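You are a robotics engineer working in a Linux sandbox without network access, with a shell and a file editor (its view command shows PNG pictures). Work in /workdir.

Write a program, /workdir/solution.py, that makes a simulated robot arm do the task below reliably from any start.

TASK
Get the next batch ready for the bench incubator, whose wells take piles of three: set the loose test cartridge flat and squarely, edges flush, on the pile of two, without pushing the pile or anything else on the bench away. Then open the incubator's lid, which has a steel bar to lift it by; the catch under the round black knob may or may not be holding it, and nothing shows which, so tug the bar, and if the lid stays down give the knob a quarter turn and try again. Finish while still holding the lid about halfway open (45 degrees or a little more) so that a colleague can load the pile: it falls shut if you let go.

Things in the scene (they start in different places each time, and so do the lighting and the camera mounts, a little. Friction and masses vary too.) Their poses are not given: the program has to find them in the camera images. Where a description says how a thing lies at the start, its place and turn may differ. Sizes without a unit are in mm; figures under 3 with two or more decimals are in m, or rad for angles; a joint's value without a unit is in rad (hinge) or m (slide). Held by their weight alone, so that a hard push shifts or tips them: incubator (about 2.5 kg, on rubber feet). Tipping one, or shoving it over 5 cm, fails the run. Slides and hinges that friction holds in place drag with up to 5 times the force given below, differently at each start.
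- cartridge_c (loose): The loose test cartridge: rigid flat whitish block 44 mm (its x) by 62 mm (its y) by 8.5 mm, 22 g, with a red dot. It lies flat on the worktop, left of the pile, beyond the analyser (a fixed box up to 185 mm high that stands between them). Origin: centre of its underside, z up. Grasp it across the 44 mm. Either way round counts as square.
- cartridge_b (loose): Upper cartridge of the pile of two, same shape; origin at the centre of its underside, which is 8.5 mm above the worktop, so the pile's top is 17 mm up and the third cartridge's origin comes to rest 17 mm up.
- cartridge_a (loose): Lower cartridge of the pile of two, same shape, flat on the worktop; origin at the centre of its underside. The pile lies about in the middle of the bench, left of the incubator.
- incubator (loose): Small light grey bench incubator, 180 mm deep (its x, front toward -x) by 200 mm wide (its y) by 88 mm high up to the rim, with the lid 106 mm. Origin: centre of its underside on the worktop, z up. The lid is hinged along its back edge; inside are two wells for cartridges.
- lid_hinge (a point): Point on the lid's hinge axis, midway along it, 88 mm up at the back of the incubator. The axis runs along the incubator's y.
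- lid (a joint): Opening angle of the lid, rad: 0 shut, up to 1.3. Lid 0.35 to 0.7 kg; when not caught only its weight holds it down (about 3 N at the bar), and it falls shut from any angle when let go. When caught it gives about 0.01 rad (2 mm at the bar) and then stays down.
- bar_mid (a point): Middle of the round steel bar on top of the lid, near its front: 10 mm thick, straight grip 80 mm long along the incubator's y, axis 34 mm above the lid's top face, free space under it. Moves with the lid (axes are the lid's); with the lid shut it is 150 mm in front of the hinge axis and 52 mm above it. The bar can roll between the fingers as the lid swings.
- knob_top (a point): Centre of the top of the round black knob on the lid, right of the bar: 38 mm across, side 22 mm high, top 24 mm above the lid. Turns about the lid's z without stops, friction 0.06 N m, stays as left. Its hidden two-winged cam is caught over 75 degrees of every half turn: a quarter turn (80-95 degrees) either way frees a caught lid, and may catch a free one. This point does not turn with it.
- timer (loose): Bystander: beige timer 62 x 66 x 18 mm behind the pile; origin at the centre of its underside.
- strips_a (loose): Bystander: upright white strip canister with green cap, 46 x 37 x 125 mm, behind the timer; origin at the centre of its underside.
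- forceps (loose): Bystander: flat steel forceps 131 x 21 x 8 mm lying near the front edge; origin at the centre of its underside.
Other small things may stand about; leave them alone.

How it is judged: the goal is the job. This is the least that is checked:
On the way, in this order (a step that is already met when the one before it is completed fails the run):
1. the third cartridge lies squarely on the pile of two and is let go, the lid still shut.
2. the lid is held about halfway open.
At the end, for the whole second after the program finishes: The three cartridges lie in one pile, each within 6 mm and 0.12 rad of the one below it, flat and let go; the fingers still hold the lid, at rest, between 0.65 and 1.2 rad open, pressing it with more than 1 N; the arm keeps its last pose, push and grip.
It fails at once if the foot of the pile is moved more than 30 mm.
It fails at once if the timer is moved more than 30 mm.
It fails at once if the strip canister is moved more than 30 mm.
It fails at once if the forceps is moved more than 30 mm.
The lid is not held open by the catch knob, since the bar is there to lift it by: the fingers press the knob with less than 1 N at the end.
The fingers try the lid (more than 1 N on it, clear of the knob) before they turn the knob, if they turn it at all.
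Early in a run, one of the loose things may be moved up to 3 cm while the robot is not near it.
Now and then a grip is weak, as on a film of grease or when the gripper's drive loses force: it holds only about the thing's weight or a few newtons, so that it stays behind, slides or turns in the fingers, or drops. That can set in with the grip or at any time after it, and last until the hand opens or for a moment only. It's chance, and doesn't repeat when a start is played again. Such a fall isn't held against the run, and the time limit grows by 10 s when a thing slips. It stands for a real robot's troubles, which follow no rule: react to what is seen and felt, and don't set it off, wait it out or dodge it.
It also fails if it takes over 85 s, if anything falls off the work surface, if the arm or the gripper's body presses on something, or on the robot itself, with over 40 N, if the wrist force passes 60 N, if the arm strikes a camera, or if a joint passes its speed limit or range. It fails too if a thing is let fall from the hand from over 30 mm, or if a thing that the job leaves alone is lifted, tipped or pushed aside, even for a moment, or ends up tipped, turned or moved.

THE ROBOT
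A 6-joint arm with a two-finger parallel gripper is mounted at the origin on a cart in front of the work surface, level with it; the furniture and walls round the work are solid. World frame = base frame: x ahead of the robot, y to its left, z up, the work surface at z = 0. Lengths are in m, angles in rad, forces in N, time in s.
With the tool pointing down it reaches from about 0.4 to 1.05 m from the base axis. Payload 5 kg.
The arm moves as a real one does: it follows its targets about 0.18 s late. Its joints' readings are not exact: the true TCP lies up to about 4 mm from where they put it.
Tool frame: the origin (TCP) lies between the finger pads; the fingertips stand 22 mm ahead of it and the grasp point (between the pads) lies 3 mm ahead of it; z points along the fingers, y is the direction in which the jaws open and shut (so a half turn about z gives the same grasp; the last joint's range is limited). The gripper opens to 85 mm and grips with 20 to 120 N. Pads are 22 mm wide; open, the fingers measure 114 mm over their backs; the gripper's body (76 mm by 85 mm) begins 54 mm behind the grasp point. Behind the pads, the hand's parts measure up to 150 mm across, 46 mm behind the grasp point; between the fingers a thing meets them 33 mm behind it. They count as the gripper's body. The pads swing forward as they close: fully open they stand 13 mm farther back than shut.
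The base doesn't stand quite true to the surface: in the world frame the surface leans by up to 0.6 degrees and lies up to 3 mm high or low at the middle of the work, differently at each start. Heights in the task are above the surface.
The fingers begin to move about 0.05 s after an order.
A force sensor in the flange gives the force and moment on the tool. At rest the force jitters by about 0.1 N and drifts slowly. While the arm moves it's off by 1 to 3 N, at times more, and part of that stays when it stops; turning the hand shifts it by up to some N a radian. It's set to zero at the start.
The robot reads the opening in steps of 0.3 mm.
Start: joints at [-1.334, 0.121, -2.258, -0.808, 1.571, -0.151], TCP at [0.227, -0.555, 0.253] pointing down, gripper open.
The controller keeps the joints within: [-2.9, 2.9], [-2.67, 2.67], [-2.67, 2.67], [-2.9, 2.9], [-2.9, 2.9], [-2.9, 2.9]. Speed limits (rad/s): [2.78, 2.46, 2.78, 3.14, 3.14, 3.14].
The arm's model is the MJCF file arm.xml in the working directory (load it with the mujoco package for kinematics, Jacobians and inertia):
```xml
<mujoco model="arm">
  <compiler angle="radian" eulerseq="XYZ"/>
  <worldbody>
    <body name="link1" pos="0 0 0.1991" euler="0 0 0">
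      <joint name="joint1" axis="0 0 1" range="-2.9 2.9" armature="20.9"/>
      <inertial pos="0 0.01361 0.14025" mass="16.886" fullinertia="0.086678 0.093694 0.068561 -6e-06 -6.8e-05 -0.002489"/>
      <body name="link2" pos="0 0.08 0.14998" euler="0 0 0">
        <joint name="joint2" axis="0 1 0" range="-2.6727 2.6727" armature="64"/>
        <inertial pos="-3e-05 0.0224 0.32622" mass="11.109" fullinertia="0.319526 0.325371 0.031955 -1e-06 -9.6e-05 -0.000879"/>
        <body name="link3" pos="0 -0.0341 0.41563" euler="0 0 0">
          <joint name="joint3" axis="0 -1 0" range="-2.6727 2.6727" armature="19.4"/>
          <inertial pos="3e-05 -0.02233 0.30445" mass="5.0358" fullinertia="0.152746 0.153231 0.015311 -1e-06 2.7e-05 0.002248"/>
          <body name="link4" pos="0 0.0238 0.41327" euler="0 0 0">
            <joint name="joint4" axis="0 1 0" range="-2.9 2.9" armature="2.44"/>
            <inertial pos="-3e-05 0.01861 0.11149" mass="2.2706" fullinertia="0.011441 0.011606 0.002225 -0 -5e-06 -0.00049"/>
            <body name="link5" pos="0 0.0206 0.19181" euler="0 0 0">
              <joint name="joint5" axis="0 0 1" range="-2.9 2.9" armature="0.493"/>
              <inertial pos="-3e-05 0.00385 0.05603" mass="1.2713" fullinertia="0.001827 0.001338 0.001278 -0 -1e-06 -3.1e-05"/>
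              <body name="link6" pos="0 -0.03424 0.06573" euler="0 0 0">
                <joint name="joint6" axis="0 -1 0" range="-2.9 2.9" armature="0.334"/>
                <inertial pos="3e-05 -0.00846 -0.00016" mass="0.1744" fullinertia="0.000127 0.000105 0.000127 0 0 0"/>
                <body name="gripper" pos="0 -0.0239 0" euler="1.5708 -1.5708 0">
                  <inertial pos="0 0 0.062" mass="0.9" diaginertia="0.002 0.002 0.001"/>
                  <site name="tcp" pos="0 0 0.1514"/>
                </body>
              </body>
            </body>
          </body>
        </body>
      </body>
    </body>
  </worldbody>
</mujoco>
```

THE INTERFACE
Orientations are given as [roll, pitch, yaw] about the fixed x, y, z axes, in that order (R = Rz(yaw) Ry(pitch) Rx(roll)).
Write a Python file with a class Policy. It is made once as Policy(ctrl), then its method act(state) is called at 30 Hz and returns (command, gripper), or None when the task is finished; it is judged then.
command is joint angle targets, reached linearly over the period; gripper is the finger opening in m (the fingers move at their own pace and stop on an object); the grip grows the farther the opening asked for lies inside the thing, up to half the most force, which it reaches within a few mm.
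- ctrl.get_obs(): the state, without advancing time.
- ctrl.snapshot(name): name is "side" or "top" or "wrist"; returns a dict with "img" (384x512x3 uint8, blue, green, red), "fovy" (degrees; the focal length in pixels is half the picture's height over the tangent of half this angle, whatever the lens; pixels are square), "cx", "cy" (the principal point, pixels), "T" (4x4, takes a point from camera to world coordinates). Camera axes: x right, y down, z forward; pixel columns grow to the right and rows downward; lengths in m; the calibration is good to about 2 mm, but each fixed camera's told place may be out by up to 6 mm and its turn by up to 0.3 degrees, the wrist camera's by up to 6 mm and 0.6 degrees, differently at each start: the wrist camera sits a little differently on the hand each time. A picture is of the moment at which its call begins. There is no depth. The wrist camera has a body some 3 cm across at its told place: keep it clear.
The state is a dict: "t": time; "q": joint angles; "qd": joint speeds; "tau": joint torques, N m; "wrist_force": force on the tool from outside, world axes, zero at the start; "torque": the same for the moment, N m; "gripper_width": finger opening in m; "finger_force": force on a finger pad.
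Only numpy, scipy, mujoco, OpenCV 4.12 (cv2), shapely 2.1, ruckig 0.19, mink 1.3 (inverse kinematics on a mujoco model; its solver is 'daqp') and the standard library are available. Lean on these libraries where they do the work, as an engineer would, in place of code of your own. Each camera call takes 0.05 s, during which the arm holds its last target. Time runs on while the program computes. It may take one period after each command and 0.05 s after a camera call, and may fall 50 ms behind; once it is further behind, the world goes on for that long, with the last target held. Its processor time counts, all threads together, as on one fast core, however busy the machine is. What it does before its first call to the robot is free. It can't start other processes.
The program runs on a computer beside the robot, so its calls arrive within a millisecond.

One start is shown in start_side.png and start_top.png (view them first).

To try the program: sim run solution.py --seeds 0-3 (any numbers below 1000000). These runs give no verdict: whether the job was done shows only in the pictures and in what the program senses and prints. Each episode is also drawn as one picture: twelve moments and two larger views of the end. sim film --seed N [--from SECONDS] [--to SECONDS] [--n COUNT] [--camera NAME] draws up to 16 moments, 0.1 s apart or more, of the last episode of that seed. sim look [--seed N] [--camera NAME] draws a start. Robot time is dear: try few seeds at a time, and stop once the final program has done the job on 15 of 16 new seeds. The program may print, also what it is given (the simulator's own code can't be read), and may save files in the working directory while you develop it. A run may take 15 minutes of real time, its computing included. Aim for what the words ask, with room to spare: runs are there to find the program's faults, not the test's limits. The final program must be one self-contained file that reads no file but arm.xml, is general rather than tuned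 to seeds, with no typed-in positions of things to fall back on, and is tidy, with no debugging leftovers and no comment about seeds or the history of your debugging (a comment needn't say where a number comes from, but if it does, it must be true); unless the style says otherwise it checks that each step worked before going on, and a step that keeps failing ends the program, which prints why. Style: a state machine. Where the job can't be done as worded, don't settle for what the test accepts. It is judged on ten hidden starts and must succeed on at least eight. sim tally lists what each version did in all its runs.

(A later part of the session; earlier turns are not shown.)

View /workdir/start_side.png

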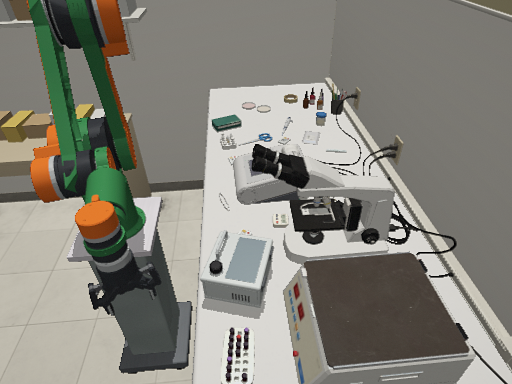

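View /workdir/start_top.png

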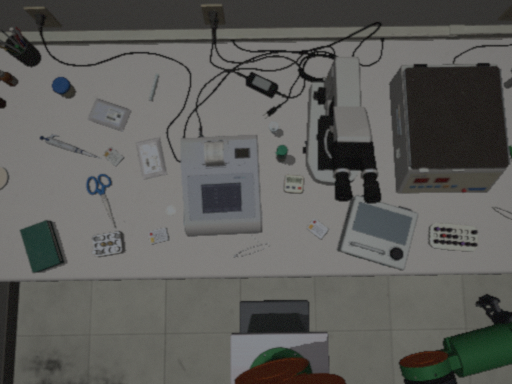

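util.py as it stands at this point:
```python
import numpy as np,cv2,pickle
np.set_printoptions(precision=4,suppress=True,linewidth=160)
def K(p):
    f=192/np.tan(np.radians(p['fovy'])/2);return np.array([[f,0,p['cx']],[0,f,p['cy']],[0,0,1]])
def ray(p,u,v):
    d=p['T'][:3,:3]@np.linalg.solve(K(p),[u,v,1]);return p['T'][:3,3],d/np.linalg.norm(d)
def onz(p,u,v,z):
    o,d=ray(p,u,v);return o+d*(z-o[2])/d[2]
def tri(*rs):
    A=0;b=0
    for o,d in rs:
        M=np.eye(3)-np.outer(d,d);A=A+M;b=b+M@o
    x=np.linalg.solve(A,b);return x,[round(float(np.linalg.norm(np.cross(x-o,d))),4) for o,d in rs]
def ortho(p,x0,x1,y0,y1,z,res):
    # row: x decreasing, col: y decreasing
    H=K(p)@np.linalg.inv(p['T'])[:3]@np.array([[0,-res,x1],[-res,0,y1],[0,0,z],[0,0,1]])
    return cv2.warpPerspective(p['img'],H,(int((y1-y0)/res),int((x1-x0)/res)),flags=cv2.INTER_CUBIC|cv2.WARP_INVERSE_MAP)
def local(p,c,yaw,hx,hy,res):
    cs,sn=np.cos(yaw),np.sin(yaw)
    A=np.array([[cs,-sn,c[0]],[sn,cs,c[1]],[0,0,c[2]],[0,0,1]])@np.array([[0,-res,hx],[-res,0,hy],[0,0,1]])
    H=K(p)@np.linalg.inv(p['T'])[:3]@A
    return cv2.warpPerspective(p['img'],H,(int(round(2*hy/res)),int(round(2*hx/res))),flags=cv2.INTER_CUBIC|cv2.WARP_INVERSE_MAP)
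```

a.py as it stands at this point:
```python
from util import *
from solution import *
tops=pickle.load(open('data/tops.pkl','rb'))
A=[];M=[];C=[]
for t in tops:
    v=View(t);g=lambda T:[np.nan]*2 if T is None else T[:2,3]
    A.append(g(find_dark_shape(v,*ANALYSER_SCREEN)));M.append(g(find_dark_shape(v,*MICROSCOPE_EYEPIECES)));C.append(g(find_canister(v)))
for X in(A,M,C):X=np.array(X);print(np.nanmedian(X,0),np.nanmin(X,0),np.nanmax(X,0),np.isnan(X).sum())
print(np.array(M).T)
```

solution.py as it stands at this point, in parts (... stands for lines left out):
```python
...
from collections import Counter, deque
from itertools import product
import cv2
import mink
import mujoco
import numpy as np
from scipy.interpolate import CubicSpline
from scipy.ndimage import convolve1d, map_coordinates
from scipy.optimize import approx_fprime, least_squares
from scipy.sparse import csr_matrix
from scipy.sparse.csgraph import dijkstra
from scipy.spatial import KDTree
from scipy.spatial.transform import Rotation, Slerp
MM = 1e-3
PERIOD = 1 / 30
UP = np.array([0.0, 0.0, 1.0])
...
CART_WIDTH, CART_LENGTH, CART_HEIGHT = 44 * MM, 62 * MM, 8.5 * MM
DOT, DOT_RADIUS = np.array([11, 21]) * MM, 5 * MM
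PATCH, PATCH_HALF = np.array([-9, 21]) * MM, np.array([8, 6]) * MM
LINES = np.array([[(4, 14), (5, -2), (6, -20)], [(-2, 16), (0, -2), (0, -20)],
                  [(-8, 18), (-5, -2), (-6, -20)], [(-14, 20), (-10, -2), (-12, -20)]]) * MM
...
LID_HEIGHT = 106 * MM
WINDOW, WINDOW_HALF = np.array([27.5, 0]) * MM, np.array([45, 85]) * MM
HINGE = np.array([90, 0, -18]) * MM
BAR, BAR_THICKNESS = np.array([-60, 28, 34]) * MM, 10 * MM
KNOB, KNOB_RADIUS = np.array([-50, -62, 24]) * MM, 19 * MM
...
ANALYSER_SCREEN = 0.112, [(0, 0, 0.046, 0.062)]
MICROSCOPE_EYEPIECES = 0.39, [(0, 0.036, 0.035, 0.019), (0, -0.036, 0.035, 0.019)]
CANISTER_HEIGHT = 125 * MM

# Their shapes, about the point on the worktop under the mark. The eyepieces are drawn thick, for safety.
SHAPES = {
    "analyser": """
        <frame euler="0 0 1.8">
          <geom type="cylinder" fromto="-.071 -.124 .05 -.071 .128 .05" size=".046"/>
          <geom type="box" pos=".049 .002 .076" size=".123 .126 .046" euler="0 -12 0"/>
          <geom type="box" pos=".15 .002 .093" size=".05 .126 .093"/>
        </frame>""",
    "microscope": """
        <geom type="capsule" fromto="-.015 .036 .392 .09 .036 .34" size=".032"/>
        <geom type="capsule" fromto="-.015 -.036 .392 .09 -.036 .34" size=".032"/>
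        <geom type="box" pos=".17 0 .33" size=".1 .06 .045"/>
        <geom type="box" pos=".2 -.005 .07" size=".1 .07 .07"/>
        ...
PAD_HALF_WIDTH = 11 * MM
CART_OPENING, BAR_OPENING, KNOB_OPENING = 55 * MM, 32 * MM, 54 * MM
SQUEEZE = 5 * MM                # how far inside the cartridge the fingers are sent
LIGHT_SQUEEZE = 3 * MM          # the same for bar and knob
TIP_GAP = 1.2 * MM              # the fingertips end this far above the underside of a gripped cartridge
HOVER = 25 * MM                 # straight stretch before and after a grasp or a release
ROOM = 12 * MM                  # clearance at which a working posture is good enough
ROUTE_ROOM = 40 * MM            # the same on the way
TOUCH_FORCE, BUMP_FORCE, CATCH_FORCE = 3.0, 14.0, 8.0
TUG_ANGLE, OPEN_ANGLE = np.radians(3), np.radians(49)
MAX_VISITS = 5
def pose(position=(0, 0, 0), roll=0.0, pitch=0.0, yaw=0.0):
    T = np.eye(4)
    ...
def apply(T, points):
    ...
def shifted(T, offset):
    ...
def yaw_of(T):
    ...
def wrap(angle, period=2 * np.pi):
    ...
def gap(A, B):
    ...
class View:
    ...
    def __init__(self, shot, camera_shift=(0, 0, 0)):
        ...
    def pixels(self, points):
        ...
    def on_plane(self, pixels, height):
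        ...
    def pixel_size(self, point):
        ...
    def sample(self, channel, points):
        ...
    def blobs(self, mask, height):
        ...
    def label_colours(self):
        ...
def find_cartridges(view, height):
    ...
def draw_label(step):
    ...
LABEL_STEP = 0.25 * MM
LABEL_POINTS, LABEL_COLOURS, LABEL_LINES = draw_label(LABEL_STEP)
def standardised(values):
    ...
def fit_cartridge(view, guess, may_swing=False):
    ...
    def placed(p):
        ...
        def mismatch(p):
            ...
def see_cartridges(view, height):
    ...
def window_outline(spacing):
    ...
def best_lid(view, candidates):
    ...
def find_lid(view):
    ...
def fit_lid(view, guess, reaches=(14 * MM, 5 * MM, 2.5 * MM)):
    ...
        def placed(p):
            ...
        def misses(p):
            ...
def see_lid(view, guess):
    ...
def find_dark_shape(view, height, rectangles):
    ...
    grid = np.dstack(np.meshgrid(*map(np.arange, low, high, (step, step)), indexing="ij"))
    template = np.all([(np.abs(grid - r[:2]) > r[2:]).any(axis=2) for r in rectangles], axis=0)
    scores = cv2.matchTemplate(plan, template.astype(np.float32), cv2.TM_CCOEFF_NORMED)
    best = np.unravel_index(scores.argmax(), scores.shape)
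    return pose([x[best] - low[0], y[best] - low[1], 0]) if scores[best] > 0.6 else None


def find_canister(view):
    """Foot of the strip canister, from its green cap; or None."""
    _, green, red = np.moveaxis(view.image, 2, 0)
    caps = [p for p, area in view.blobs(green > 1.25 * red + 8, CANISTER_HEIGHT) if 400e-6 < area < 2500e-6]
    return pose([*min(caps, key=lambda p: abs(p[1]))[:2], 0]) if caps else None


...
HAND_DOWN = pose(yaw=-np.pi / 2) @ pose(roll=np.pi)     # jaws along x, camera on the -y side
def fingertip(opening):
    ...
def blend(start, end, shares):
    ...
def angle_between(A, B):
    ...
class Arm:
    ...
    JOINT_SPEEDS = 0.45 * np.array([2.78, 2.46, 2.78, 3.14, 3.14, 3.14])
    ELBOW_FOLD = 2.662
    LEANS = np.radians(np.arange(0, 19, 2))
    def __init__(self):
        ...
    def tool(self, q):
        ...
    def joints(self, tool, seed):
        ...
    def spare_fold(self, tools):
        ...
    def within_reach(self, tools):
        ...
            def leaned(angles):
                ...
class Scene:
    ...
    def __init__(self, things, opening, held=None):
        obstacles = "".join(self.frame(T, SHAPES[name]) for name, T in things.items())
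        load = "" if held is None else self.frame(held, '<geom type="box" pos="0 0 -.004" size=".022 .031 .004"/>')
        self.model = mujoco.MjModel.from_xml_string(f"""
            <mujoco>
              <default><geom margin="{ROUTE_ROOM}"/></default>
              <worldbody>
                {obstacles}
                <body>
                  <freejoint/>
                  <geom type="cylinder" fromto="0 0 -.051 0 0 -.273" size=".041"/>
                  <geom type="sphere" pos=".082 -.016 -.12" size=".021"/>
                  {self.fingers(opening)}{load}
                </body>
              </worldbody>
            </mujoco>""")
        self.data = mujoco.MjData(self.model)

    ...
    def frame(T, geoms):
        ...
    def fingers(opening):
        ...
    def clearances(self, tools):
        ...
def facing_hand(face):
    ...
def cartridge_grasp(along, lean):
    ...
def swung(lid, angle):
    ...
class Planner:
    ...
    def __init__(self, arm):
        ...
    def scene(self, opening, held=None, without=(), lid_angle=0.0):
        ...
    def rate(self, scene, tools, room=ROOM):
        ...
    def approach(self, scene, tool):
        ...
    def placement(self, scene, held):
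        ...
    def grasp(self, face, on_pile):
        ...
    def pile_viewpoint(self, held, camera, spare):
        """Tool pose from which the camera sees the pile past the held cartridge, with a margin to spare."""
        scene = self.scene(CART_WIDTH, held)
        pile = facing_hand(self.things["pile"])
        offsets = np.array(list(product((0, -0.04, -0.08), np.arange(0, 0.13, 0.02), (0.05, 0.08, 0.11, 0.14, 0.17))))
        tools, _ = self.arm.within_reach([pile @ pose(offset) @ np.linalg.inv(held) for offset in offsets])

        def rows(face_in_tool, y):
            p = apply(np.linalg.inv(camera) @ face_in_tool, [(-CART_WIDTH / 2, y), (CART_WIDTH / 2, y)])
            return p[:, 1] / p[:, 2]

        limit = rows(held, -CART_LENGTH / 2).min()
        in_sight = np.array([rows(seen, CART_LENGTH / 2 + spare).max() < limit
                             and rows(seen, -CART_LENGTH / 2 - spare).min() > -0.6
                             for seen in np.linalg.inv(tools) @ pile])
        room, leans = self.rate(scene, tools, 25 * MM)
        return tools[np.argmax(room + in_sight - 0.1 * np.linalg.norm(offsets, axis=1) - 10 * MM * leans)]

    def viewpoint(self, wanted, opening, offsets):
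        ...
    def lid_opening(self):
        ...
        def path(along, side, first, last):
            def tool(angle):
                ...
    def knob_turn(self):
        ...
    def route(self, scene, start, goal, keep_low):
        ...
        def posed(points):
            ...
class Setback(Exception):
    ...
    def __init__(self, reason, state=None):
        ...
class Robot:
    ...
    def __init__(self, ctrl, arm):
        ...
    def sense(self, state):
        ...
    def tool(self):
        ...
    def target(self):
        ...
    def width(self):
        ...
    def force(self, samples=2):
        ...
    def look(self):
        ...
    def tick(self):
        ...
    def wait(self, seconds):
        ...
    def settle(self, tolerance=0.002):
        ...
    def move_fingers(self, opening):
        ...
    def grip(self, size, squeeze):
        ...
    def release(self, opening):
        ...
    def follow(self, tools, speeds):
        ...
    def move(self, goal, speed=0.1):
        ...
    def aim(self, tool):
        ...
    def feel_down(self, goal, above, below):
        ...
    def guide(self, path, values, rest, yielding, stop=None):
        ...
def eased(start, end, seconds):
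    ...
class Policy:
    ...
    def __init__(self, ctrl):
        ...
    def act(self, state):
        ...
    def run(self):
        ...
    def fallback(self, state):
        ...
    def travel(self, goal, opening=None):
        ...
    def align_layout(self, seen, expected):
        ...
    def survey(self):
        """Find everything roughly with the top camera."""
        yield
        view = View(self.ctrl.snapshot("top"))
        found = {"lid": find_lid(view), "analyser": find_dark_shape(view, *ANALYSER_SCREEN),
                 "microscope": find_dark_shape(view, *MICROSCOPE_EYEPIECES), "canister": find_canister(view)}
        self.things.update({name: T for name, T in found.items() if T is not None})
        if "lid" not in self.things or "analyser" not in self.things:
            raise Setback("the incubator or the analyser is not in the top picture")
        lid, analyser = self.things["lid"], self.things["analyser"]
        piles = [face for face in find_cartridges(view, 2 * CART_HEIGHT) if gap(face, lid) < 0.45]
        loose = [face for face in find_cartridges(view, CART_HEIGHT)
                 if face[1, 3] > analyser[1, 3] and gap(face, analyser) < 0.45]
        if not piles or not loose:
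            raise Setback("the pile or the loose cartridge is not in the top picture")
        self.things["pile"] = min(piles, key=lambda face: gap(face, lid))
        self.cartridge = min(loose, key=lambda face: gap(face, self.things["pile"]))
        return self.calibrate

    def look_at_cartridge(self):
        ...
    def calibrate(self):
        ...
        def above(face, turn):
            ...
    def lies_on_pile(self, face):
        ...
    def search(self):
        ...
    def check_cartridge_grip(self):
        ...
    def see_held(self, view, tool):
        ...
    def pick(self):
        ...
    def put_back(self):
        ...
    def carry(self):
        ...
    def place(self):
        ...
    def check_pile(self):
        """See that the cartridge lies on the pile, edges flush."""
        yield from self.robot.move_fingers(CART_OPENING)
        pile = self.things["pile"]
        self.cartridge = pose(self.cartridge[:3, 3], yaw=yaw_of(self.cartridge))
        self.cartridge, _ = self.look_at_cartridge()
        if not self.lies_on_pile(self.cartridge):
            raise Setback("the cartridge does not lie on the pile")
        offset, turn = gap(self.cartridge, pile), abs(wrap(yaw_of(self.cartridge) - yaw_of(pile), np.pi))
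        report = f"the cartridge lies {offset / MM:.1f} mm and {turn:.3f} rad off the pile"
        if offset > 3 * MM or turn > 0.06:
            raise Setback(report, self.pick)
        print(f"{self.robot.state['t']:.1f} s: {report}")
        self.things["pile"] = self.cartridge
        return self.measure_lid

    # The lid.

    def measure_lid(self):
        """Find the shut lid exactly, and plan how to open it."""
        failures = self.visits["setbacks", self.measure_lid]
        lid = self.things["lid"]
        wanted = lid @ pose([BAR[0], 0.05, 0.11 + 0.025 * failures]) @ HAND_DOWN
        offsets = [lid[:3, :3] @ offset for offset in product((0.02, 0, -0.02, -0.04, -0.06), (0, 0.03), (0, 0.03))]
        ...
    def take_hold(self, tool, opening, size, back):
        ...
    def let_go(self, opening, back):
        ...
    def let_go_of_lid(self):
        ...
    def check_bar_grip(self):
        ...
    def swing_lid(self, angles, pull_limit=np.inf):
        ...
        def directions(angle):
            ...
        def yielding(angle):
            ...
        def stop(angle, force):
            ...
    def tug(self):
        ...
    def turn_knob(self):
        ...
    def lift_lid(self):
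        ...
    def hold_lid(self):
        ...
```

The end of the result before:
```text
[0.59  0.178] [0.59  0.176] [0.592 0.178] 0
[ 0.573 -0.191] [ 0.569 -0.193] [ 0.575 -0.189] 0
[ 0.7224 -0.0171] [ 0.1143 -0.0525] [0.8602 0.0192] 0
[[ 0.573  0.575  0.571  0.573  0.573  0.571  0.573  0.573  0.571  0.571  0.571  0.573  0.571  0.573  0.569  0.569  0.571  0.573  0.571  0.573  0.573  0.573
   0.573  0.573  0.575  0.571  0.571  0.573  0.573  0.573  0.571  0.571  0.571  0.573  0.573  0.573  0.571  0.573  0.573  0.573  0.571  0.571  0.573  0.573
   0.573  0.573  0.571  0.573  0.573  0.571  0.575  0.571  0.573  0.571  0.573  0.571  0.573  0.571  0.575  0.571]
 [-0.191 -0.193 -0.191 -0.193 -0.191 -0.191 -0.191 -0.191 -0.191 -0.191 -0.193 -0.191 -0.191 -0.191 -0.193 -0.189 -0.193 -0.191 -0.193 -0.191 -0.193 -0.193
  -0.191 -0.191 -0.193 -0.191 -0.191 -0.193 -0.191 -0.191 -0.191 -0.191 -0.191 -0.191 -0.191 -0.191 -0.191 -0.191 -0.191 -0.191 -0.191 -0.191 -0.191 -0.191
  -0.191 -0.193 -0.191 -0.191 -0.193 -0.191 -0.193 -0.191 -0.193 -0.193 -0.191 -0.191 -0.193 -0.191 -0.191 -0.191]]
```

```bash
cd /workdir; python3 - <<'E'
s=open('solution.py').read()
s=s.replace('fromto="-.071 -.124 .05 -.071 .128 .05"','fromto="-.071 -.126 .05 -.071 .126 .05"').replace('pos=".049 .002 .076"','pos=".049 0 .076"').replace('pos=".15 .002 .093"','pos=".15 0 .093"')
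s=s.replace('''def find_canister(view):
    """Foot of the strip canister, from its green cap; or None."""''','''def find_canister(view, pile):
    """Foot of the strip canister, from the green cap nearest to the pile; or None."""''')
s=s.replace('''    return pose([*min(caps, key=lambda p: abs(p[1]))[:2], 0]) if caps else None''','''    feet = [pose([x, y, 0]) for x, y, _ in caps if x > pile[0, 3]]
    return min(feet, key=lambda foot: gap(foot, pile), default=None)''')
a=s.index('        found = {"lid": find_lid');b=s.index('        return self.calibrate\n')
s=s[:a]+'''        lid, analyser = find_lid(view), find_dark_shape(view, *ANALYSER_SCREEN)
        if lid is None or analyser is None:
            raise Setback("the incubator or the analyser is not in the top picture")
        piles = [face for face in find_cartridges(view, 2 * CART_HEIGHT) if gap(face, lid) < 0.45]
        loose = [face for face in find_cartridges(view, CART_HEIGHT)
                 if face[1, 3] > analyser[1, 3] and gap(face, analyser) < 0.45]
        if not piles or not loose:
            raise Setback("the pile or the loose cartridge is not in the top picture")
        pile = min(piles, key=lambda face: gap(face, lid))
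        self.cartridge = min(loose, key=lambda face: gap(face, analyser))
        found = {"lid": lid, "analyser": analyser, "pile": pile, "canister": find_canister(view, pile),
                 "microscope": find_dark_shape(view, *MICROSCOPE_EYEPIECES)}
        self.things.update({name: T for name, T in found.items() if T is not None})
'''+s[b:]
open('solution.py','w').write(s)
E
cat > offline.py <<'E'
from util import *
from solution import *
import time,sys
tops=pickle.load(open('data/tops.pkl','rb'))
CAM=np.array([[0,-.9469,-.3214,.082],[1,0,0,-.0163],[0,-.3214,.9469,-.1198],[0,0,0,1]])
class C:
    def snapshot(s,n):return s.t
q0=np.array([-1.334,0.121,-2.258,-0.808,1.571,-0.151])
canvas=[]
for i in (map(int,sys.argv[1:]) if sys.argv[1:] else range(60)):
    c=C();c.t=tops[i];P=Policy(c);list(P.survey());pl=P.planner;arm=P.arm;t0=time.process_time();q=q0;out=[];worst=[0,0]
    def rt(a,b,op,held=None):
        global q
        T,room=pl.route(pl.scene(op,held),a,b,held is not None);T=arm.within_reach(T)[0]
        for x in T:
            q=arm.joints(x,q);worst[0]=max(worst[0],np.abs(arm.tool(q)-x).max());worst[1]=max(worst[1],abs(q[5]))
        out.append('%3.0f'%(room.min()*1000));return T
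    face=facing_hand(P.cartridge)
    v1=face@pose([0,0,.14],yaw=np.radians(75))@HAND_DOWN;v2=face@pose([0,0,.14])@HAND_DOWN
    rt(arm.tool(q0),v1,.085);g=pl.grasp(face,False);held=np.linalg.inv(g)@face;G=np.linalg.inv(held)
    rt(v2,shifted(g,HOVER*UP),.055);pk=pl.approach(pl.scene(.055),g)[0]
    pv=pl.pile_viewpoint(held,CAM,.012);T=rt(shifted(g,.035*UP),pv,.044,held)
    sc=pl.scene(.051,without=('pile',));_,pp=pl.placement(sc,held);ap=pl.approach(sc,pp)
    rt(pv,shifted(pp,HOVER*UP),.044,held)
    lid=P.things['lid'];wanted = lid @ pose([BAR[0], 0.05, 0.11]) @ HAND_DOWN
    lv=pl.viewpoint(wanted,.055,[lid[:3, :3] @ o for o in product((0.02, 0, -0.02, -0.04, -0.06), (0, 0.03), (0, 0.03))])
    rt(arm.within_reach([shifted(pp,HOVER*UP)])[0][0],lv,.055);bp=pl.lid_opening();pre=bp(0)@pose([0,0,-.035])
    rt(arm.within_reach([lv])[0][0],pre,.032);k=pl.knob_turn();rt(pre,k(0)@pose([0,0,-.025]),.054);rt(k(1)@pose([0,0,-.035]),pre,.054)
    lr=min(pl.scene(.01,without=('bar',),lid_angle=a).clearances([bp(a)])[0] for a in np.linspace(0,OPEN_ANGLE,12))
    kr=pl.rate(pl.scene(.054,without=('knob',)),[k(u) for u in(0,.5,1)],.04)
    print(i,'routes',*out,'| s%3.0f lean%3.0f pick%3.0f place%3.0f tilt%3.0f'%((G@[0,0,.02,1])[1]*1e3,np.degrees(np.arcsin(-G[1,2])),pk*1e3,ap[0]*1e3,np.degrees(angle_between(arm.within_reach([pp])[0][0]@held,np.eye(4)))),
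      'view',((np.linalg.inv(P.things['pile'])@pv@held)[:3,3]*1e3).round(),'bar',np.round([c.cell_contents*57.3 for n,c in zip(bp.__code__.co_freevars,bp.__closure__) if n!='lid']),'%3.0f'%(lr*1e3),'knob %3.0f %2.0f'%(kr[0].min()*1e3,kr[1].max()*57),'ik %.4f %.2f'%tuple(worst),'%.1fs'%(time.process_time()-t0))
    if len(sys.argv)>1:print((T[::4,:3,3].T*1000).round())
E
python3 offline.py 0 57 21 | cut -c1-220; python3 offline.py
```

```text
0 routes  40  40  37  20  18  16  16  21 | s -0 lean 10 pick 12 place 12 tilt  3 view [-39.  80.  50.] bar [ 0.  0. 10. 20.]   9 knob  12  0 ik 0.0000 2.15 1.4s
[[489. 449. 410. 390. 389. 389. 389. 389. 389.]
 [402. 380. 353. 314. 274. 234. 194. 154. 114.]
 [ 58.  60.  61.  67.  79.  81.  81.  81.  81.]]
57 routes  40  40  31   6  13  13  16  21 | s 14 lean 20 pick 12 place 11 tilt  7 view [ 0. 80. 50.] bar [ 0.  0.  0. 40.]  10 knob  12  0 ik 0.0000 2.04 1.8s
[[547. 511. 471. 431. 399. 391. 391. 391. 391. 391.]
 [401. 397. 397. 389. 357. 317. 277. 237. 197. 157.]
 [ 59.  62.  62.  62.  62.  62.  62.  62.  63.  82.]]
21 routes  40  40  30  14  13  15  16  21 | s-14 lean 10 pick 12 place 12 tilt  7 view [-80.  60.  80.] bar [ 0.  0.  0. 30.]   9 knob  12  0 ik 0.0000 2.18 2.1s
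[[480. 447. 415. 408. 408. 408. 408. 408. 409. 410. 411. 429. 468. 508. 548. 588.]
 [408. 373. 333. 293. 253. 213. 173. 133.  94.  53.  13. -26. -46. -47. -46. -27.]
 [ 58.  53.  71.  90.  91.  91.  91.  91.  91.  83.  58.  51.  51.  52.  72. 111.]]
0 routes  40  40  37  20  18  16  16  21 | s -0 lean 10 pick 12 place 12 tilt  3 view [-39.  80.  50.] bar [ 0.  0. 10. 20.]   9 knob  12  0 ik 0.0000 2.15 1.4s
1 routes  36  40  26   7  18  13  16  21 | s-21 lean  0 pick 12 place 12 tilt  0 view [-39.  60.  50.] bar [-1.  0. 15. 40.]   8 knob  12  0 ik 0.0000 2.04 1.6s
2 routes  39  40  30  26  24  13  16  21 | s -0 lean  0 pick 12 place 12 tilt  0 view [ -0.  40. 110.] bar [ 0.  0.  0. 40.]  10 knob  12  0 ik 0.0000 1.77 1.5s
3 routes  39  40  27  25  30  18  16  21 | s -0 lean  0 pick 12 place 12 tilt  0 view [-0. 60. 50.] bar [0. 0. 0. 0.]  11 knob  12  0 ik 0.0000 1.62 1.0s
4 routes  38  40  27  25  26  13  16  21 | s -0 lean 10 pick 12 place 12 tilt  0 view [-79.  80.  50.] bar [ 0.  0.  0. 40.]  10 knob  12  0 ik 0.0000 2.03 1.6s
5 routes  40  40  34  25  30  16  16  21 | s  7 lean  0 pick 12 place 12 tilt  0 view [-0. 60. 50.] bar [ 0.  0.  0. 20.]   9 knob  12  0 ik 0.0000 1.91 1.5s
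6 routes  36  29  26  25  30  13  16  21 | s -0 lean 10 pick 12 place 12 tilt  0 view [ -0.  60. 110.] bar [ 0.  0.  0. 40.]  10 knob  12  0 ik 0.0000 1.73 1.7s
7 routes  40  40  28 -72  16  13  16  21 | s  7 lean  0 pick 12 place 12 tilt  0 view [-80.  60.  50.] bar [ 0.  0.  5. 40.]  10 knob  12  0 ik 0.0000 2.00 1.3s
8 routes  40  40  24  20  25  18  16  21 | s -0 lean  0 pick 12 place 12 tilt  0 view [-40.  40. 110.] bar [ 0. -7. 15.  0.]  11 knob  12  0 ik 0.0000 1.71 1.2s
9 routes  38  40  27  17  15  13  16  21 | s -7 lean-10 pick 12 place 12 tilt  0 view [ 0. 20. 80.] bar [ 0.  0.  0. 40.]  10 knob  12  0 ik 0.0000 1.70 2.0s
10 routes  40  36  27  25  25  18  16  21 | s -0 lean  0 pick 12 place 12 tilt  0 view [-0. 60. 50.] bar [ 0.  0. 15.  0.]  11 knob  12  0 ik 0.0000 1.70 1.5s
11 routes  40  40  33  24  29  18  16  21 | s -0 lean 10 pick 12 place 12 tilt  0 view [-80.  80.  50.] bar [ 0.  0. 10.  0.]  11 knob  12  0 ik 0.0000 2.24 1.0s
12 routes  40  26  26  19  30  18  16  21 | s -0 lean  0 pick 12 place 12 tilt  0 view [-80.  40. 110.] bar [ 0. -7. 10.  0.]  11 knob  12  0 ik 0.0000 1.81 1.1s
13 routes  40  40  27  25  26  13  16  21 | s -0 lean  0 pick 12 place 12 tilt  0 view [ -0.  40. 140.] bar [ 0.  0.  0. 40.]  10 knob  12  0 ik 0.0000 2.22 1.8s
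14 routes  40  40  15  10   7  13  16  21 | s 21 lean 10 pick 12 place  7 tilt  7 view [ -0.  80. 140.] bar [ 0.  0.  0. 40.]  10 knob  12  0 ik 0.0000 1.71 2.4s
15 routes  40  40  27  26  26  18  15  20 | s -0 lean  0 pick 12 place 12 tilt  0 view [ -0.  40. 140.] bar [-1. -7. 15.  0.]  11 knob   9  5 ik 0.0000 2.05 1.7s
16 routes  38  40  32  -1  11  13  16  21 | s 21 lean 20 pick 12 place 10 tilt  0 view [ 1. 80. 48.] bar [ 0.  0.  0. 40.]  10 knob  12  0 ik 0.0000 1.67 1.7s
17 routes  40  40  24  21  30  18  16  21 | s -0 lean  0 pick 12 place 12 tilt  0 view [ -0.  40. 110.] bar [-1.  0. 15.  0.]  11 knob  12  0 ik 0.0000 2.27 1.3s
18 routes  36  36  34  26  30  18  16  21 | s  7 lean  0 pick 12 place 12 tilt  0 view [ -0.  40. 110.] bar [ 0. -7. 10.  0.]  11 knob  12  0 ik 0.0000 2.32 2.2s
19 routes  38  40  36  25  25  17  16  21 | s -0 lean  0 pick 12 place 12 tilt  0 view [-40.  40. 110.] bar [ 0.  0. 10. 10.]  10 knob  12  0 ik 0.0000 2.04 1.5s
20 routes  35  40  31  16  16  18  16  21 | s -0 lean  0 pick 12 place 12 tilt  0 view [-0. 60. 50.] bar [ 0. -7. 10.  0.]  11 knob  12  0 ik 0.0000 1.71 1.2s
21 routes  40  40  30  14  13  15  16  21 | s-14 lean 10 pick 12 place 12 tilt  7 view [-80.  60.  80.] bar [ 0.  0.  0. 30.]   9 knob  12  0 ik 0.0000 2.18 2.4s
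22 routes  40  40  36  14   9  18  16  21 | s -7 lean 20 pick 12 place 10 tilt  7 view [ 1. 80. 50.] bar [-1.  0. 15.  0.]  11 knob  12  0 ik 0.0000 1.90 1.5s
23 routes  40  40  24  24  30  18  16  21 | s -0 lean 10 pick 12 place 12 tilt  0 view [-40.  80.  50.] bar [ 0.  0. 15.  0.]  11 knob  12  0 ik 0.0000 2.23 1.5s
24 routes  40  40  29  25  30  18  16  21 | s -0 lean 10 pick 12 place 12 tilt  0 view [-40.  80.  80.] bar [ 0. -7. 10.  0.]  11 knob  12  0 ik 0.0000 1.89 1.1s
25 routes  40  40  29  26  30  13  16  21 | s -0 lean  0 pick 12 place 12 tilt  0 view [ -0.  40. 110.] bar [ 0.  0.  0. 40.]  10 knob  12  0 ik 0.0000 2.01 1.5s
26 routes  40  35  34  16  16  16  16  21 | s -0 lean  0 pick 11 place 12 tilt  0 view [-40.  40. 110.] bar [ 0.  0. 10. 20.]   9 knob  12  0 ik 0.0000 2.22 1.9s
27 routes  40  40  30  15  13  18  16  21 | s  7 lean  0 pick 12 place 11 tilt  0 view [-40.  40. 140.] bar [ 0. -7.  5.  0.]  11 knob  12  0 ik 0.0000 2.26 1.8s
28 routes  40  37  29 -67  27  15  16  21 | s -0 lean  0 pick 12 place 12 tilt  0 view [ 1. 60. 50.] bar [ 0.  0.  0. 30.]   9 knob  12  0 ik 0.0000 2.17 1.5s
29 routes  40  26  27  25  30  18  16  21 | s  0 lean  0 pick 12 place 12 tilt  0 view [-0. 60. 50.] bar [0. 0. 0. 0.]  11 knob  12  0 ik 0.0000 2.18 1.1s
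30 routes  23  18  18  25  30  18  16  21 | s  7 lean 10 pick 12 place 12 tilt  0 view [-0. 80. 80.] bar [ 0.  0. 10.  0.]  11 knob  12  0 ik 0.0000 2.07 1.7s
31 routes  40  40  25  25  30  18  16  21 | s -0 lean  0 pick 12 place 12 tilt  0 view [-80.  40. 110.] bar [-1.  0. 15.  0.]  11 knob  12  0 ik 0.0000 2.18 1.4s
32 routes  38  40  26   7   7  13  13  13 | s  7 lean  0 pick 12 place  7 tilt  7 view [  0.  40. 140.] bar [-1.  0.  5. 40.]  10 knob  12  0 ik 0.0000 1.63 2.4s
33 routes  39  40  36  17  15  16  16  21 | s-14 lean  0 pick 12 place 12 tilt  1 view [-38.  60.  49.] bar [ 0.  0.  0. 20.]   9 knob  12  0 ik 0.0000 1.72 1.4s
34 routes  40  32  34  11   9  17  16  21 | s-21 lean-10 pick 12 place  8 tilt  0 view [-39.  60.  51.] bar [ 0. -7. 10. 10.]  10 knob  12  0 ik 0.0000 1.61 1.5s
35 routes  40  40  26  25  30  18  16  21 | s  0 lean  0 pick 12 place 12 tilt  0 view [-40.  60.  50.] bar [0. 0. 0. 0.]  11 knob  12  0 ik 0.0000 2.40 1.2s
36 routes  40  40  35  25  26  18  16  21 | s -0 lean  0 pick 12 place 12 tilt  0 view [-0. 60. 50.] bar [ 0.  0. 10.  0.]  11 knob  12  0 ik 0.0000 1.74 1.3s
37 routes  40  40  27  26  30  18  16  21 | s -0 lean  0 pick 12 place 12 tilt  0 view [ 0. 60. 50.] bar [0. 0. 0. 0.]  11 knob  12  0 ik 0.0000 1.94 1.0s
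38 routes  40  40  17  11  11  18  16  21 | s -0 lean  0 pick 12 place 11 tilt 14 view [-80.  60.  50.] bar [0. 0. 0. 0.]  11 knob  12  0 ik 0.0000 1.67 1.5s
39 routes  39  40  27  25  30  17  16  21 | s -0 lean 10 pick 12 place 12 tilt  0 view [-40.  60. 110.] bar [-1.  0. 15. 10.]  10 knob  12  0 ik 0.0000 1.95 1.7s
40 routes  40  17   4  23  27  15  16  21 | s 14 lean 10 pick 12 place 12 tilt  0 view [ 0. 80. 80.] bar [ 0.  0.  0. 30.]   9 knob  12  0 ik 0.0000 2.11 1.3s
41 routes  38  40  33  23  27  18  16  21 | s -7 lean  0 pick 12 place 12 tilt  1 view [ 1. 60. 50.] bar [-1.  0.  0.  0.]  11 knob  12  0 ik 0.0000 1.59 1.5s
42 routes  40  19  23  25  30  13  16  21 | s  7 lean  0 pick 12 place 12 tilt  0 view [-39.  60.  80.] bar [ 0.  0.  0. 40.]  10 knob  12  0 ik 0.0000 2.06 1.2s
43 routes  40  40  34  26  30  18  16  21 | s -0 lean  0 pick 12 place 12 tilt  0 view [  0.  40. 110.] bar [0. 0. 5. 0.]  11 knob  12  0 ik 0.0000 2.41 1.0s
44 routes  39  40  32  23  30  18  16  21 | s -0 lean  0 pick 12 place 12 tilt  0 view [-80.  40. 110.] bar [ 0. -7.  5.  0.]  11 knob  12  0 ik 0.0000 2.44 1.4s
45 routes  30  35  31  25  30  13  16  21 | s -0 lean 10 pick 12 place 12 tilt  0 view [ -0.  60. 110.] bar [ 0.  0.  0. 40.]  10 knob  12  0 ik 0.0000 2.39 1.8s
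46 routes  40  40  33  25  29  18  16  21 | s  7 lean  0 pick 12 place 12 tilt  0 view [-39.  60.  80.] bar [ 0.  0. 15.  0.]   9 knob  12  0 ik 0.0000 1.61 1.1s
47 routes  39  14  18  24  30  16  16  21 | s 21 lean 20 pick 12 place 12 tilt  0 view [  0. 100. 110.] bar [ 0.  0.  0. 20.]   9 knob  12  0 ik 0.0000 2.33 1.3s
48 routes  40  40  33  26  30  18  16  21 | s -0 lean 10 pick 12 place 12 tilt  0 view [-0. 80. 50.] bar [ 0. -7.  5.  0.]  11 knob  12  0 ik 0.0000 1.94 1.0s
49 routes  40  40  33  25  30  18  16  21 | s  0 lean  0 pick 12 place 12 tilt  0 view [ 1. 60. 50.] bar [-1.  0.  0.  0.]  11 knob  12  0 ik 0.0000 1.69 1.1s
50 routes  40  40  32  17  17  18  16  21 | s -0 lean 10 pick 12 place 12 tilt  0 view [-0. 80. 50.] bar [0. 0. 0. 0.]  11 knob  12  0 ik 0.0000 1.52 1.2s
51 routes  39  40  25   4   2  18  16  21 | s 21 lean 20 pick 12 place  3 tilt  0 view [-40. 100.  80.] bar [-1.  0. 15.  0.]  11 knob  12  0 ik 0.0000 1.81 2.2s
52 routes  40  38  33  16  16  17  16  21 | s-21 lean  0 pick 12 place 12 tilt  5 view [-39.  60.  48.] bar [ 0.  0.  0. 10.]  10 knob  12  0 ik 0.0000 2.37 1.4s
53 routes  40  40  26  21  21  18  16  21 | s -0 lean  0 pick 12 place 12 tilt  0 view [-80.  40. 110.] bar [ 0.  0. 10.  0.]  11 knob  12  0 ik 0.0000 1.61 1.2s
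54 routes  40  40  29  25  30  18  16  21 | s  0 lean  0 pick 12 place 12 tilt  0 view [-0. 60. 50.] bar [0. 0. 0. 0.]  11 knob  12  0 ik 0.0000 1.76 0.9s
55 routes  40  40  28  25  25  18  16  21 | s -0 lean 10 pick 12 place 12 tilt  0 view [ 0. 80. 50.] bar [ 0. -7. 15.  0.]  11 knob  12  0 ik 0.0000 1.76 1.5s
56 routes  40  40  30  26  30  18  16  21 | s -0 lean  0 pick 12 place 12 tilt  0 view [-0. 60. 50.] bar [ 0.  0. 15.  0.]  11 knob  12  0 ik 0.0000 1.57 1.2s
57 routes  40  40  31   6  13  13  16  21 | s 14 lean 20 pick 12 place 11 tilt  7 view [ 0. 80. 50.] bar [ 0.  0.  0. 40.]  10 knob  12  0 ik 0.0000 2.04 1.7s
58 routes  40  40  28  19  18  18  16  21 | s -0 lean 20 pick 12 place 12 tilt  0 view [-40.  80.  50.] bar [-1.  0. 15.  0.]  11 knob  12  0 ik 0.0000 2.15 1.5s
59 routes  40  38  31  26  30  18  16  21 | s -0 lean  0 pick 12 place 12 tilt  0 view [-0. 60. 50.] bar [0. 0. 0. 0.]  11 knob  12  0 ik 0.0000 2.47 1.1s
```

```bash
cd /workdir; ls; sim tally; sed -i 's/^        out.append(.%3.0f.%(room.min()\*1000));return T/        if room.min()<.005 and sys.argv[1:]:\n            k=room.argmin();sc=pl.scene(op,held);sc.clearances([T[k]]);print((room*1000).round(),T[k][:3,3],[(c.geom1,c.geom2,sc.model.geom_type[c.geom1],sc.model.geom_type[c.geom2],round(c.dist,3)) for c in sc.data.contact if c.dist<.008])\n&/' offline.py; python3 offline.py 7 28 16 40 | sed 's/np.int32//g'; python3 -c "import mujoco;print(mujoco.__version__)"
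```

```text
a.py
arm.xml
b.py
clear.py
data
head.txt
m.png
m2.png
offline.py
pics
probe0.py
probe1.py
solution.py
start_side.png
start_top.png
tail.txt
tops
util.py
vis.py
version 1, probe0.py: 1 runs, on seeds 0; peak wrist force 0 N, highest fall 0 mm, largest shift of a thing to be left alone 0 mm
version 2, probe1.py: 2 runs, on seeds 0,4; peak wrist force 2 N, highest fall 0 mm, largest shift of a thing to be left alone 0 mm
The program as it stands hasn't run.
[ 32.  32.  34.  36.  37.  40.  38. -61. -72.  31.  33.  32.  33.  35.  34.  29.  24.  22.  19.] [ 0.4942 -0.0077  0.1481] [(0, 34, (6), (6), -0.069), (0, 34, (6), (6), -0.072)]
7 routes  40  40  28 -72  16  13  16  21 | s  7 lean  0 pick 12 place 12 tilt  0 view [-80.  60.  50.] bar [ 0.  0.  5. 40.]  10 knob  12  0 ik 0.0000 2.00 1.3s
[[389. 395. 396. 396. 396. 398. 399. 400. 402. 420. 456.]
 [374. 330. 289. 249. 210. 170. 130.  90.  50.  11. -11.]
 [ 56.  66.  78.  80.  80.  79.  79.  79.  79.  79.  80.]]
[ 38.  38.  36.  33.  30.  27. -67.] [ 0.4384 -0.0763  0.0631] [(11, 34, (6), (6), -0.066), (11, 34, (6), (6), -0.067)]
28 routes  40  37  29 -67  27  15  16  21 | s -0 lean  0 pick 12 place 12 tilt  0 view [ 1. 60. 50.] bar [ 0.  0.  0. 30.]   9 knob  12  0 ik 0.0000 2.17 1.5s
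[[553. 517. 477. 437. 404. 397. 397. 397. 398. 399. 400. 400. 407. 437.]
 [394. 384. 384. 376. 344. 304. 264. 224. 184. 144. 104.  64.  24. -16.]
 [ 56.  59.  60.  60.  66.  78.  80.  80.  79.  79.  79.  79.  79.  80.]]
[32. 32. 32. 29. 27. 24. 19.  9. -1.] [0.4272 0.0954 0.0659] [(1, 34, (5), (6), -0.001), (1, 34, (5), (6), -0.001), (1, 34, (5), (6), -0.001)]
16 routes  38  40  32  -1  11  13  16  21 | s 21 lean 20 pick 12 place 10 tilt  0 view [ 1. 80. 48.] bar [ 0.  0.  0. 40.]  10 knob  12  0 ik 0.0000 1.67 1.7s
[[545. 501. 461. 421. 388. 381. 381. 381. 381. 381.]
 [460. 440. 425. 399. 360. 320. 280. 240. 200. 160.]
 [ 59.  62.  62.  62.  62.  62.  62.  62.  63.  82.]]
[ 4. 10. 16. 23. 27. 27. 29. 30. 33. 33. 34. 34. 34. 34. 34. 34. 34. 34. 35. 35. 35. 37. 37. 38. 39. 40. 40. 40. 40. 40. 39. 39. 38. 37. 35. 36. 39. 40. 40.] [0.4424 0.3308 0.0577] [(1, 34, (5), (6), 0.004), (1, 34, (5), (6), 0.004)]
40 routes  40  17   4  23  27  15  16  21 | s 14 lean 10 pick 12 place 12 tilt  0 view [ 0. 80. 80.] bar [ 0.  0.  0. 30.]   9 knob  12  0 ik 0.0000 2.11 1.3s
[[442. 417. 398. 397. 397. 397. 398. 399. 400. 419.]
 [331. 331. 299. 259. 219. 179. 139.  99.  59.  19.]
 [ 58.  58.  70.  71.  71.  72.  85.  91.  91.  98.]]
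3.10.0
```

```bash
cd /workdir; rm head.txt tail.txt; python3 - <<'E'
s=open('solution.py').read()
s=s.replace('''        load = "" if held is None else self.frame(held, '<geom type="box" pos="0 0 -.004" size=".022 .031 .004"/>')
''','''        load = "" if held is None else self.frame(held, "".join(
            f'<geom type="capsule" fromto="{x} -.028 -.004 {x} .028 -.004" size=".0045"/>' for x in (-0.018, 0, 0.018)))
''')
s=s.replace("product((0, -0.04, -0.08), np.arange(0, 0.13, 0.02), (0.05, 0.08, 0.11, 0.14, 0.17))))","product(np.arange(-0.08, 0.05, 0.04), np.arange(0, 0.17, 0.02),\n                                        np.arange(0.05, 0.21, 0.03))))")
open('solution.py','w').write(s)
E
python3 offline.py | awk '{print $1,$3,$4,$5,$6,$7,$8,$9,$10}' | awk '{m=99;for(i=2;i<=9;i++)if($i<m)m=$i; if(m<13)print}'
cat > dbgtail.txt <<'E'

import pickle, time, functools, os
_P = Policy
class Policy(_P):
    def __init__(s, ctrl):
        s.shots=[]; s.log=[]; s.cur=''; s.name='data/run_%d.pkl'%len(os.listdir('data'))
        class C:
            def get_obs(_): return ctrl.get_obs()
            def snapshot(_, n):
                p=ctrl.snapshot(n); s.shots.append(dict(p,name=n,t=s.robot.state['t'],state=s.cur,H=s.robot.tool,err=s.robot.camera_error.copy())); return p
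        for n in 'survey calibrate search pick put_back carry place check_pile measure_lid let_go_of_lid tug turn_knob lift_lid hold_lid'.split():
            def mk(n,f):
                def g():
                    s.cur=n; s.marks.append('%s %.1f'%(n,s.robot.state['t']))
                    r=yield from f()
                    if n in('pick','measure_lid'):print(n,'err',(s.robot.camera_error*1e3).round(1),'worktop %.1f'%(s.worktop*1e3),'lid',(s.things['lid'][:3,3]*1e3).round(1),'pile',(s.things['pile'][:3,3]*1e3).round(1))
                    if n in('pick','carry'):print('held',(s.held[:3,3]*1e3).round(1),np.degrees(Rotation.from_matrix((s.held@HAND_DOWN)[:3,:3]).as_rotvec()).round(1))
                    if n in('lift_lid','tug'):s.ctrl.snapshot('side');s.ctrl.snapshot('wrist')
                    return r
                g.__name__=n; return g
            setattr(s,n,mk(n,getattr(s,n)))
        s.marks=[]
        super().__init__(C())
    def act(s, st):
        try: r=super().act(st)
        except Exception:
            import traceback; traceback.print_exc(); r=None
        s.log.append(dict(st,cur=s.cur,cmd=np.array(s.robot.q),op=s.robot.opening,ang=s.lid_angle))
        if r is None or st['t']>84:
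            print(s.name,*s.marks,sep=', '); pickle.dump((s.shots,s.log,s.things),open(s.name,'wb')); return None
        return r
E
cat > plot.py <<'E'
import sys,pickle,numpy as np,cv2
from solution import *
shots,log,things=pickle.load(open('data/run_%s.pkl'%sys.argv[1],'rb'));arm=Arm()
t=np.array([l['t'] for l in log]);a,b=(map(float,sys.argv[2:4]) if sys.argv[2:] else (0,t[-1]))
F=np.array([l['wrist_force'] for l in log]);M=np.array([l['torque'] for l in log])
P=np.array([arm.tool(l['q'])[:3,3] for l in log])*1e3
G=np.array([[l['gripper_width']*1e3,l['op']*1e3,l['finger_force']] for l in log])
rows=[];k=(t>=a)&(t<=b)
for name,Y in(('F xyz',F),('M',M),('width,cmd,ff',G),('z',P[:,2:])):
    im=np.full((230,1800,3),255,np.uint8);lo,hi=Y[k].min(),Y[k].max()
    X=lambda t:(t-a)/(b-a)*1740+55;V=lambda y:215-(y-lo)/(hi-lo+1e-9)*200
    for y in np.linspace(lo,hi,5):cv2.line(im,(55,int(V(y))),(1800,int(V(y))),(220,)*3);cv2.putText(im,'%.2f'%y,(0,int(V(y))),0,.45,(0,0,0))
    for x in np.arange(np.ceil(a),b,1 if b-a<30 else 2):cv2.line(im,(int(X(x)),0),(int(X(x)),230),(230,)*3);cv2.putText(im,'%d'%x,(int(X(x)),228),0,.4,(0,0,0))
    for i in range(1,len(log)):
        if log[i]['cur']!=log[i-1]['cur']:cv2.putText(im,'|'+log[i]['cur'],(int(X(t[i])),12),0,.45,(0,0,0))
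    for j,c in zip(range(Y.shape[1]),((0,0,255),(0,160,0),(255,0,0))):cv2.polylines(im,[np.c_[X(t[k]),V(Y[k,j])].astype(np.int32)],False,c,1,16)
    cv2.putText(im,name,(60,30),0,.6,(0,0,0));rows.append(im)
cv2.imwrite('m.png',np.vstack(rows))
ims=[s['img'].copy() for s in shots if s['name']!='top']
for i,s in zip(ims,[s for s in shots if s['name']!='top']):cv2.putText(i,'%s %.1f'%(s['state'],s['t']),(5,378),0,.6,(0,255,255))
ims=ims[:20];ims+=[ims[0]*0]*(-len(ims)%4);cv2.imwrite('m2.png',np.vstack([np.hstack(ims[i:i+4]) for i in range(0,len(ims),4)]))
E
cat solution.py dbgtail.txt > dbg.py; sim run dbg.py --seeds 4
```

```text
1 36 40 26 6 18 13 16 21
14 40 40 16 10 7 13 16 21
16 38 40 38 1 11 13 16 21
22 40 40 37 14 9 18 16 21
32 38 40 26 7 7 13 13 13
34 40 32 34 11 9 17 16 21
38 40 40 17 11 11 18 16 21
40 40 17 4 23 27 15 16 21
51 39 40 25 4 2 18 16 21
57 40 40 34 6 13 13 16 21
seed 4: ran (48.88 s, 1.35 s of it while the program computed)
  peaks (forces smoothed over 0.04 s; joint_speed as a share of its limit): {'wrist_N': 57.35, 'joint_speed': 0.47}
  printed:
    pick err [ 0.7 -0.8 -5.2] worktop 3.5 lid [ 504.6 -213.9  106. ] pile [487.2 -23.   17. ]
    held [ 0.1  0.1 14.9] [ -0.1 -10.   -0.1]
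    held [-0.6  0.1 15.7] [ -0.  -10.   -0.2]
    22.1 s: the cartridge lies 1.0 mm and 0.005 rad off the pile
    measure_lid err [ 0.7 -0.8 -5.2] worktop 3.5 lid [ 506.7 -220.3  117.7] pile [492.5 -26.2  30.3]
    28.4 s: the catch holds the lid
    47.5 s: holding the lid 49 degrees open
    data/run_4.pkl, survey 0.0, calibrate 0.0, pick 6.6, carry 11.6, place 15.6, check_pile 21.9, measure_lid 22.1, tug 24.0, turn_knob 30.8, tug 37.3, lift_lid 42.1, hold_lid 47.0
seed 4 drawn, picture: /workdir/pics/film_4_4.png
1 run
```

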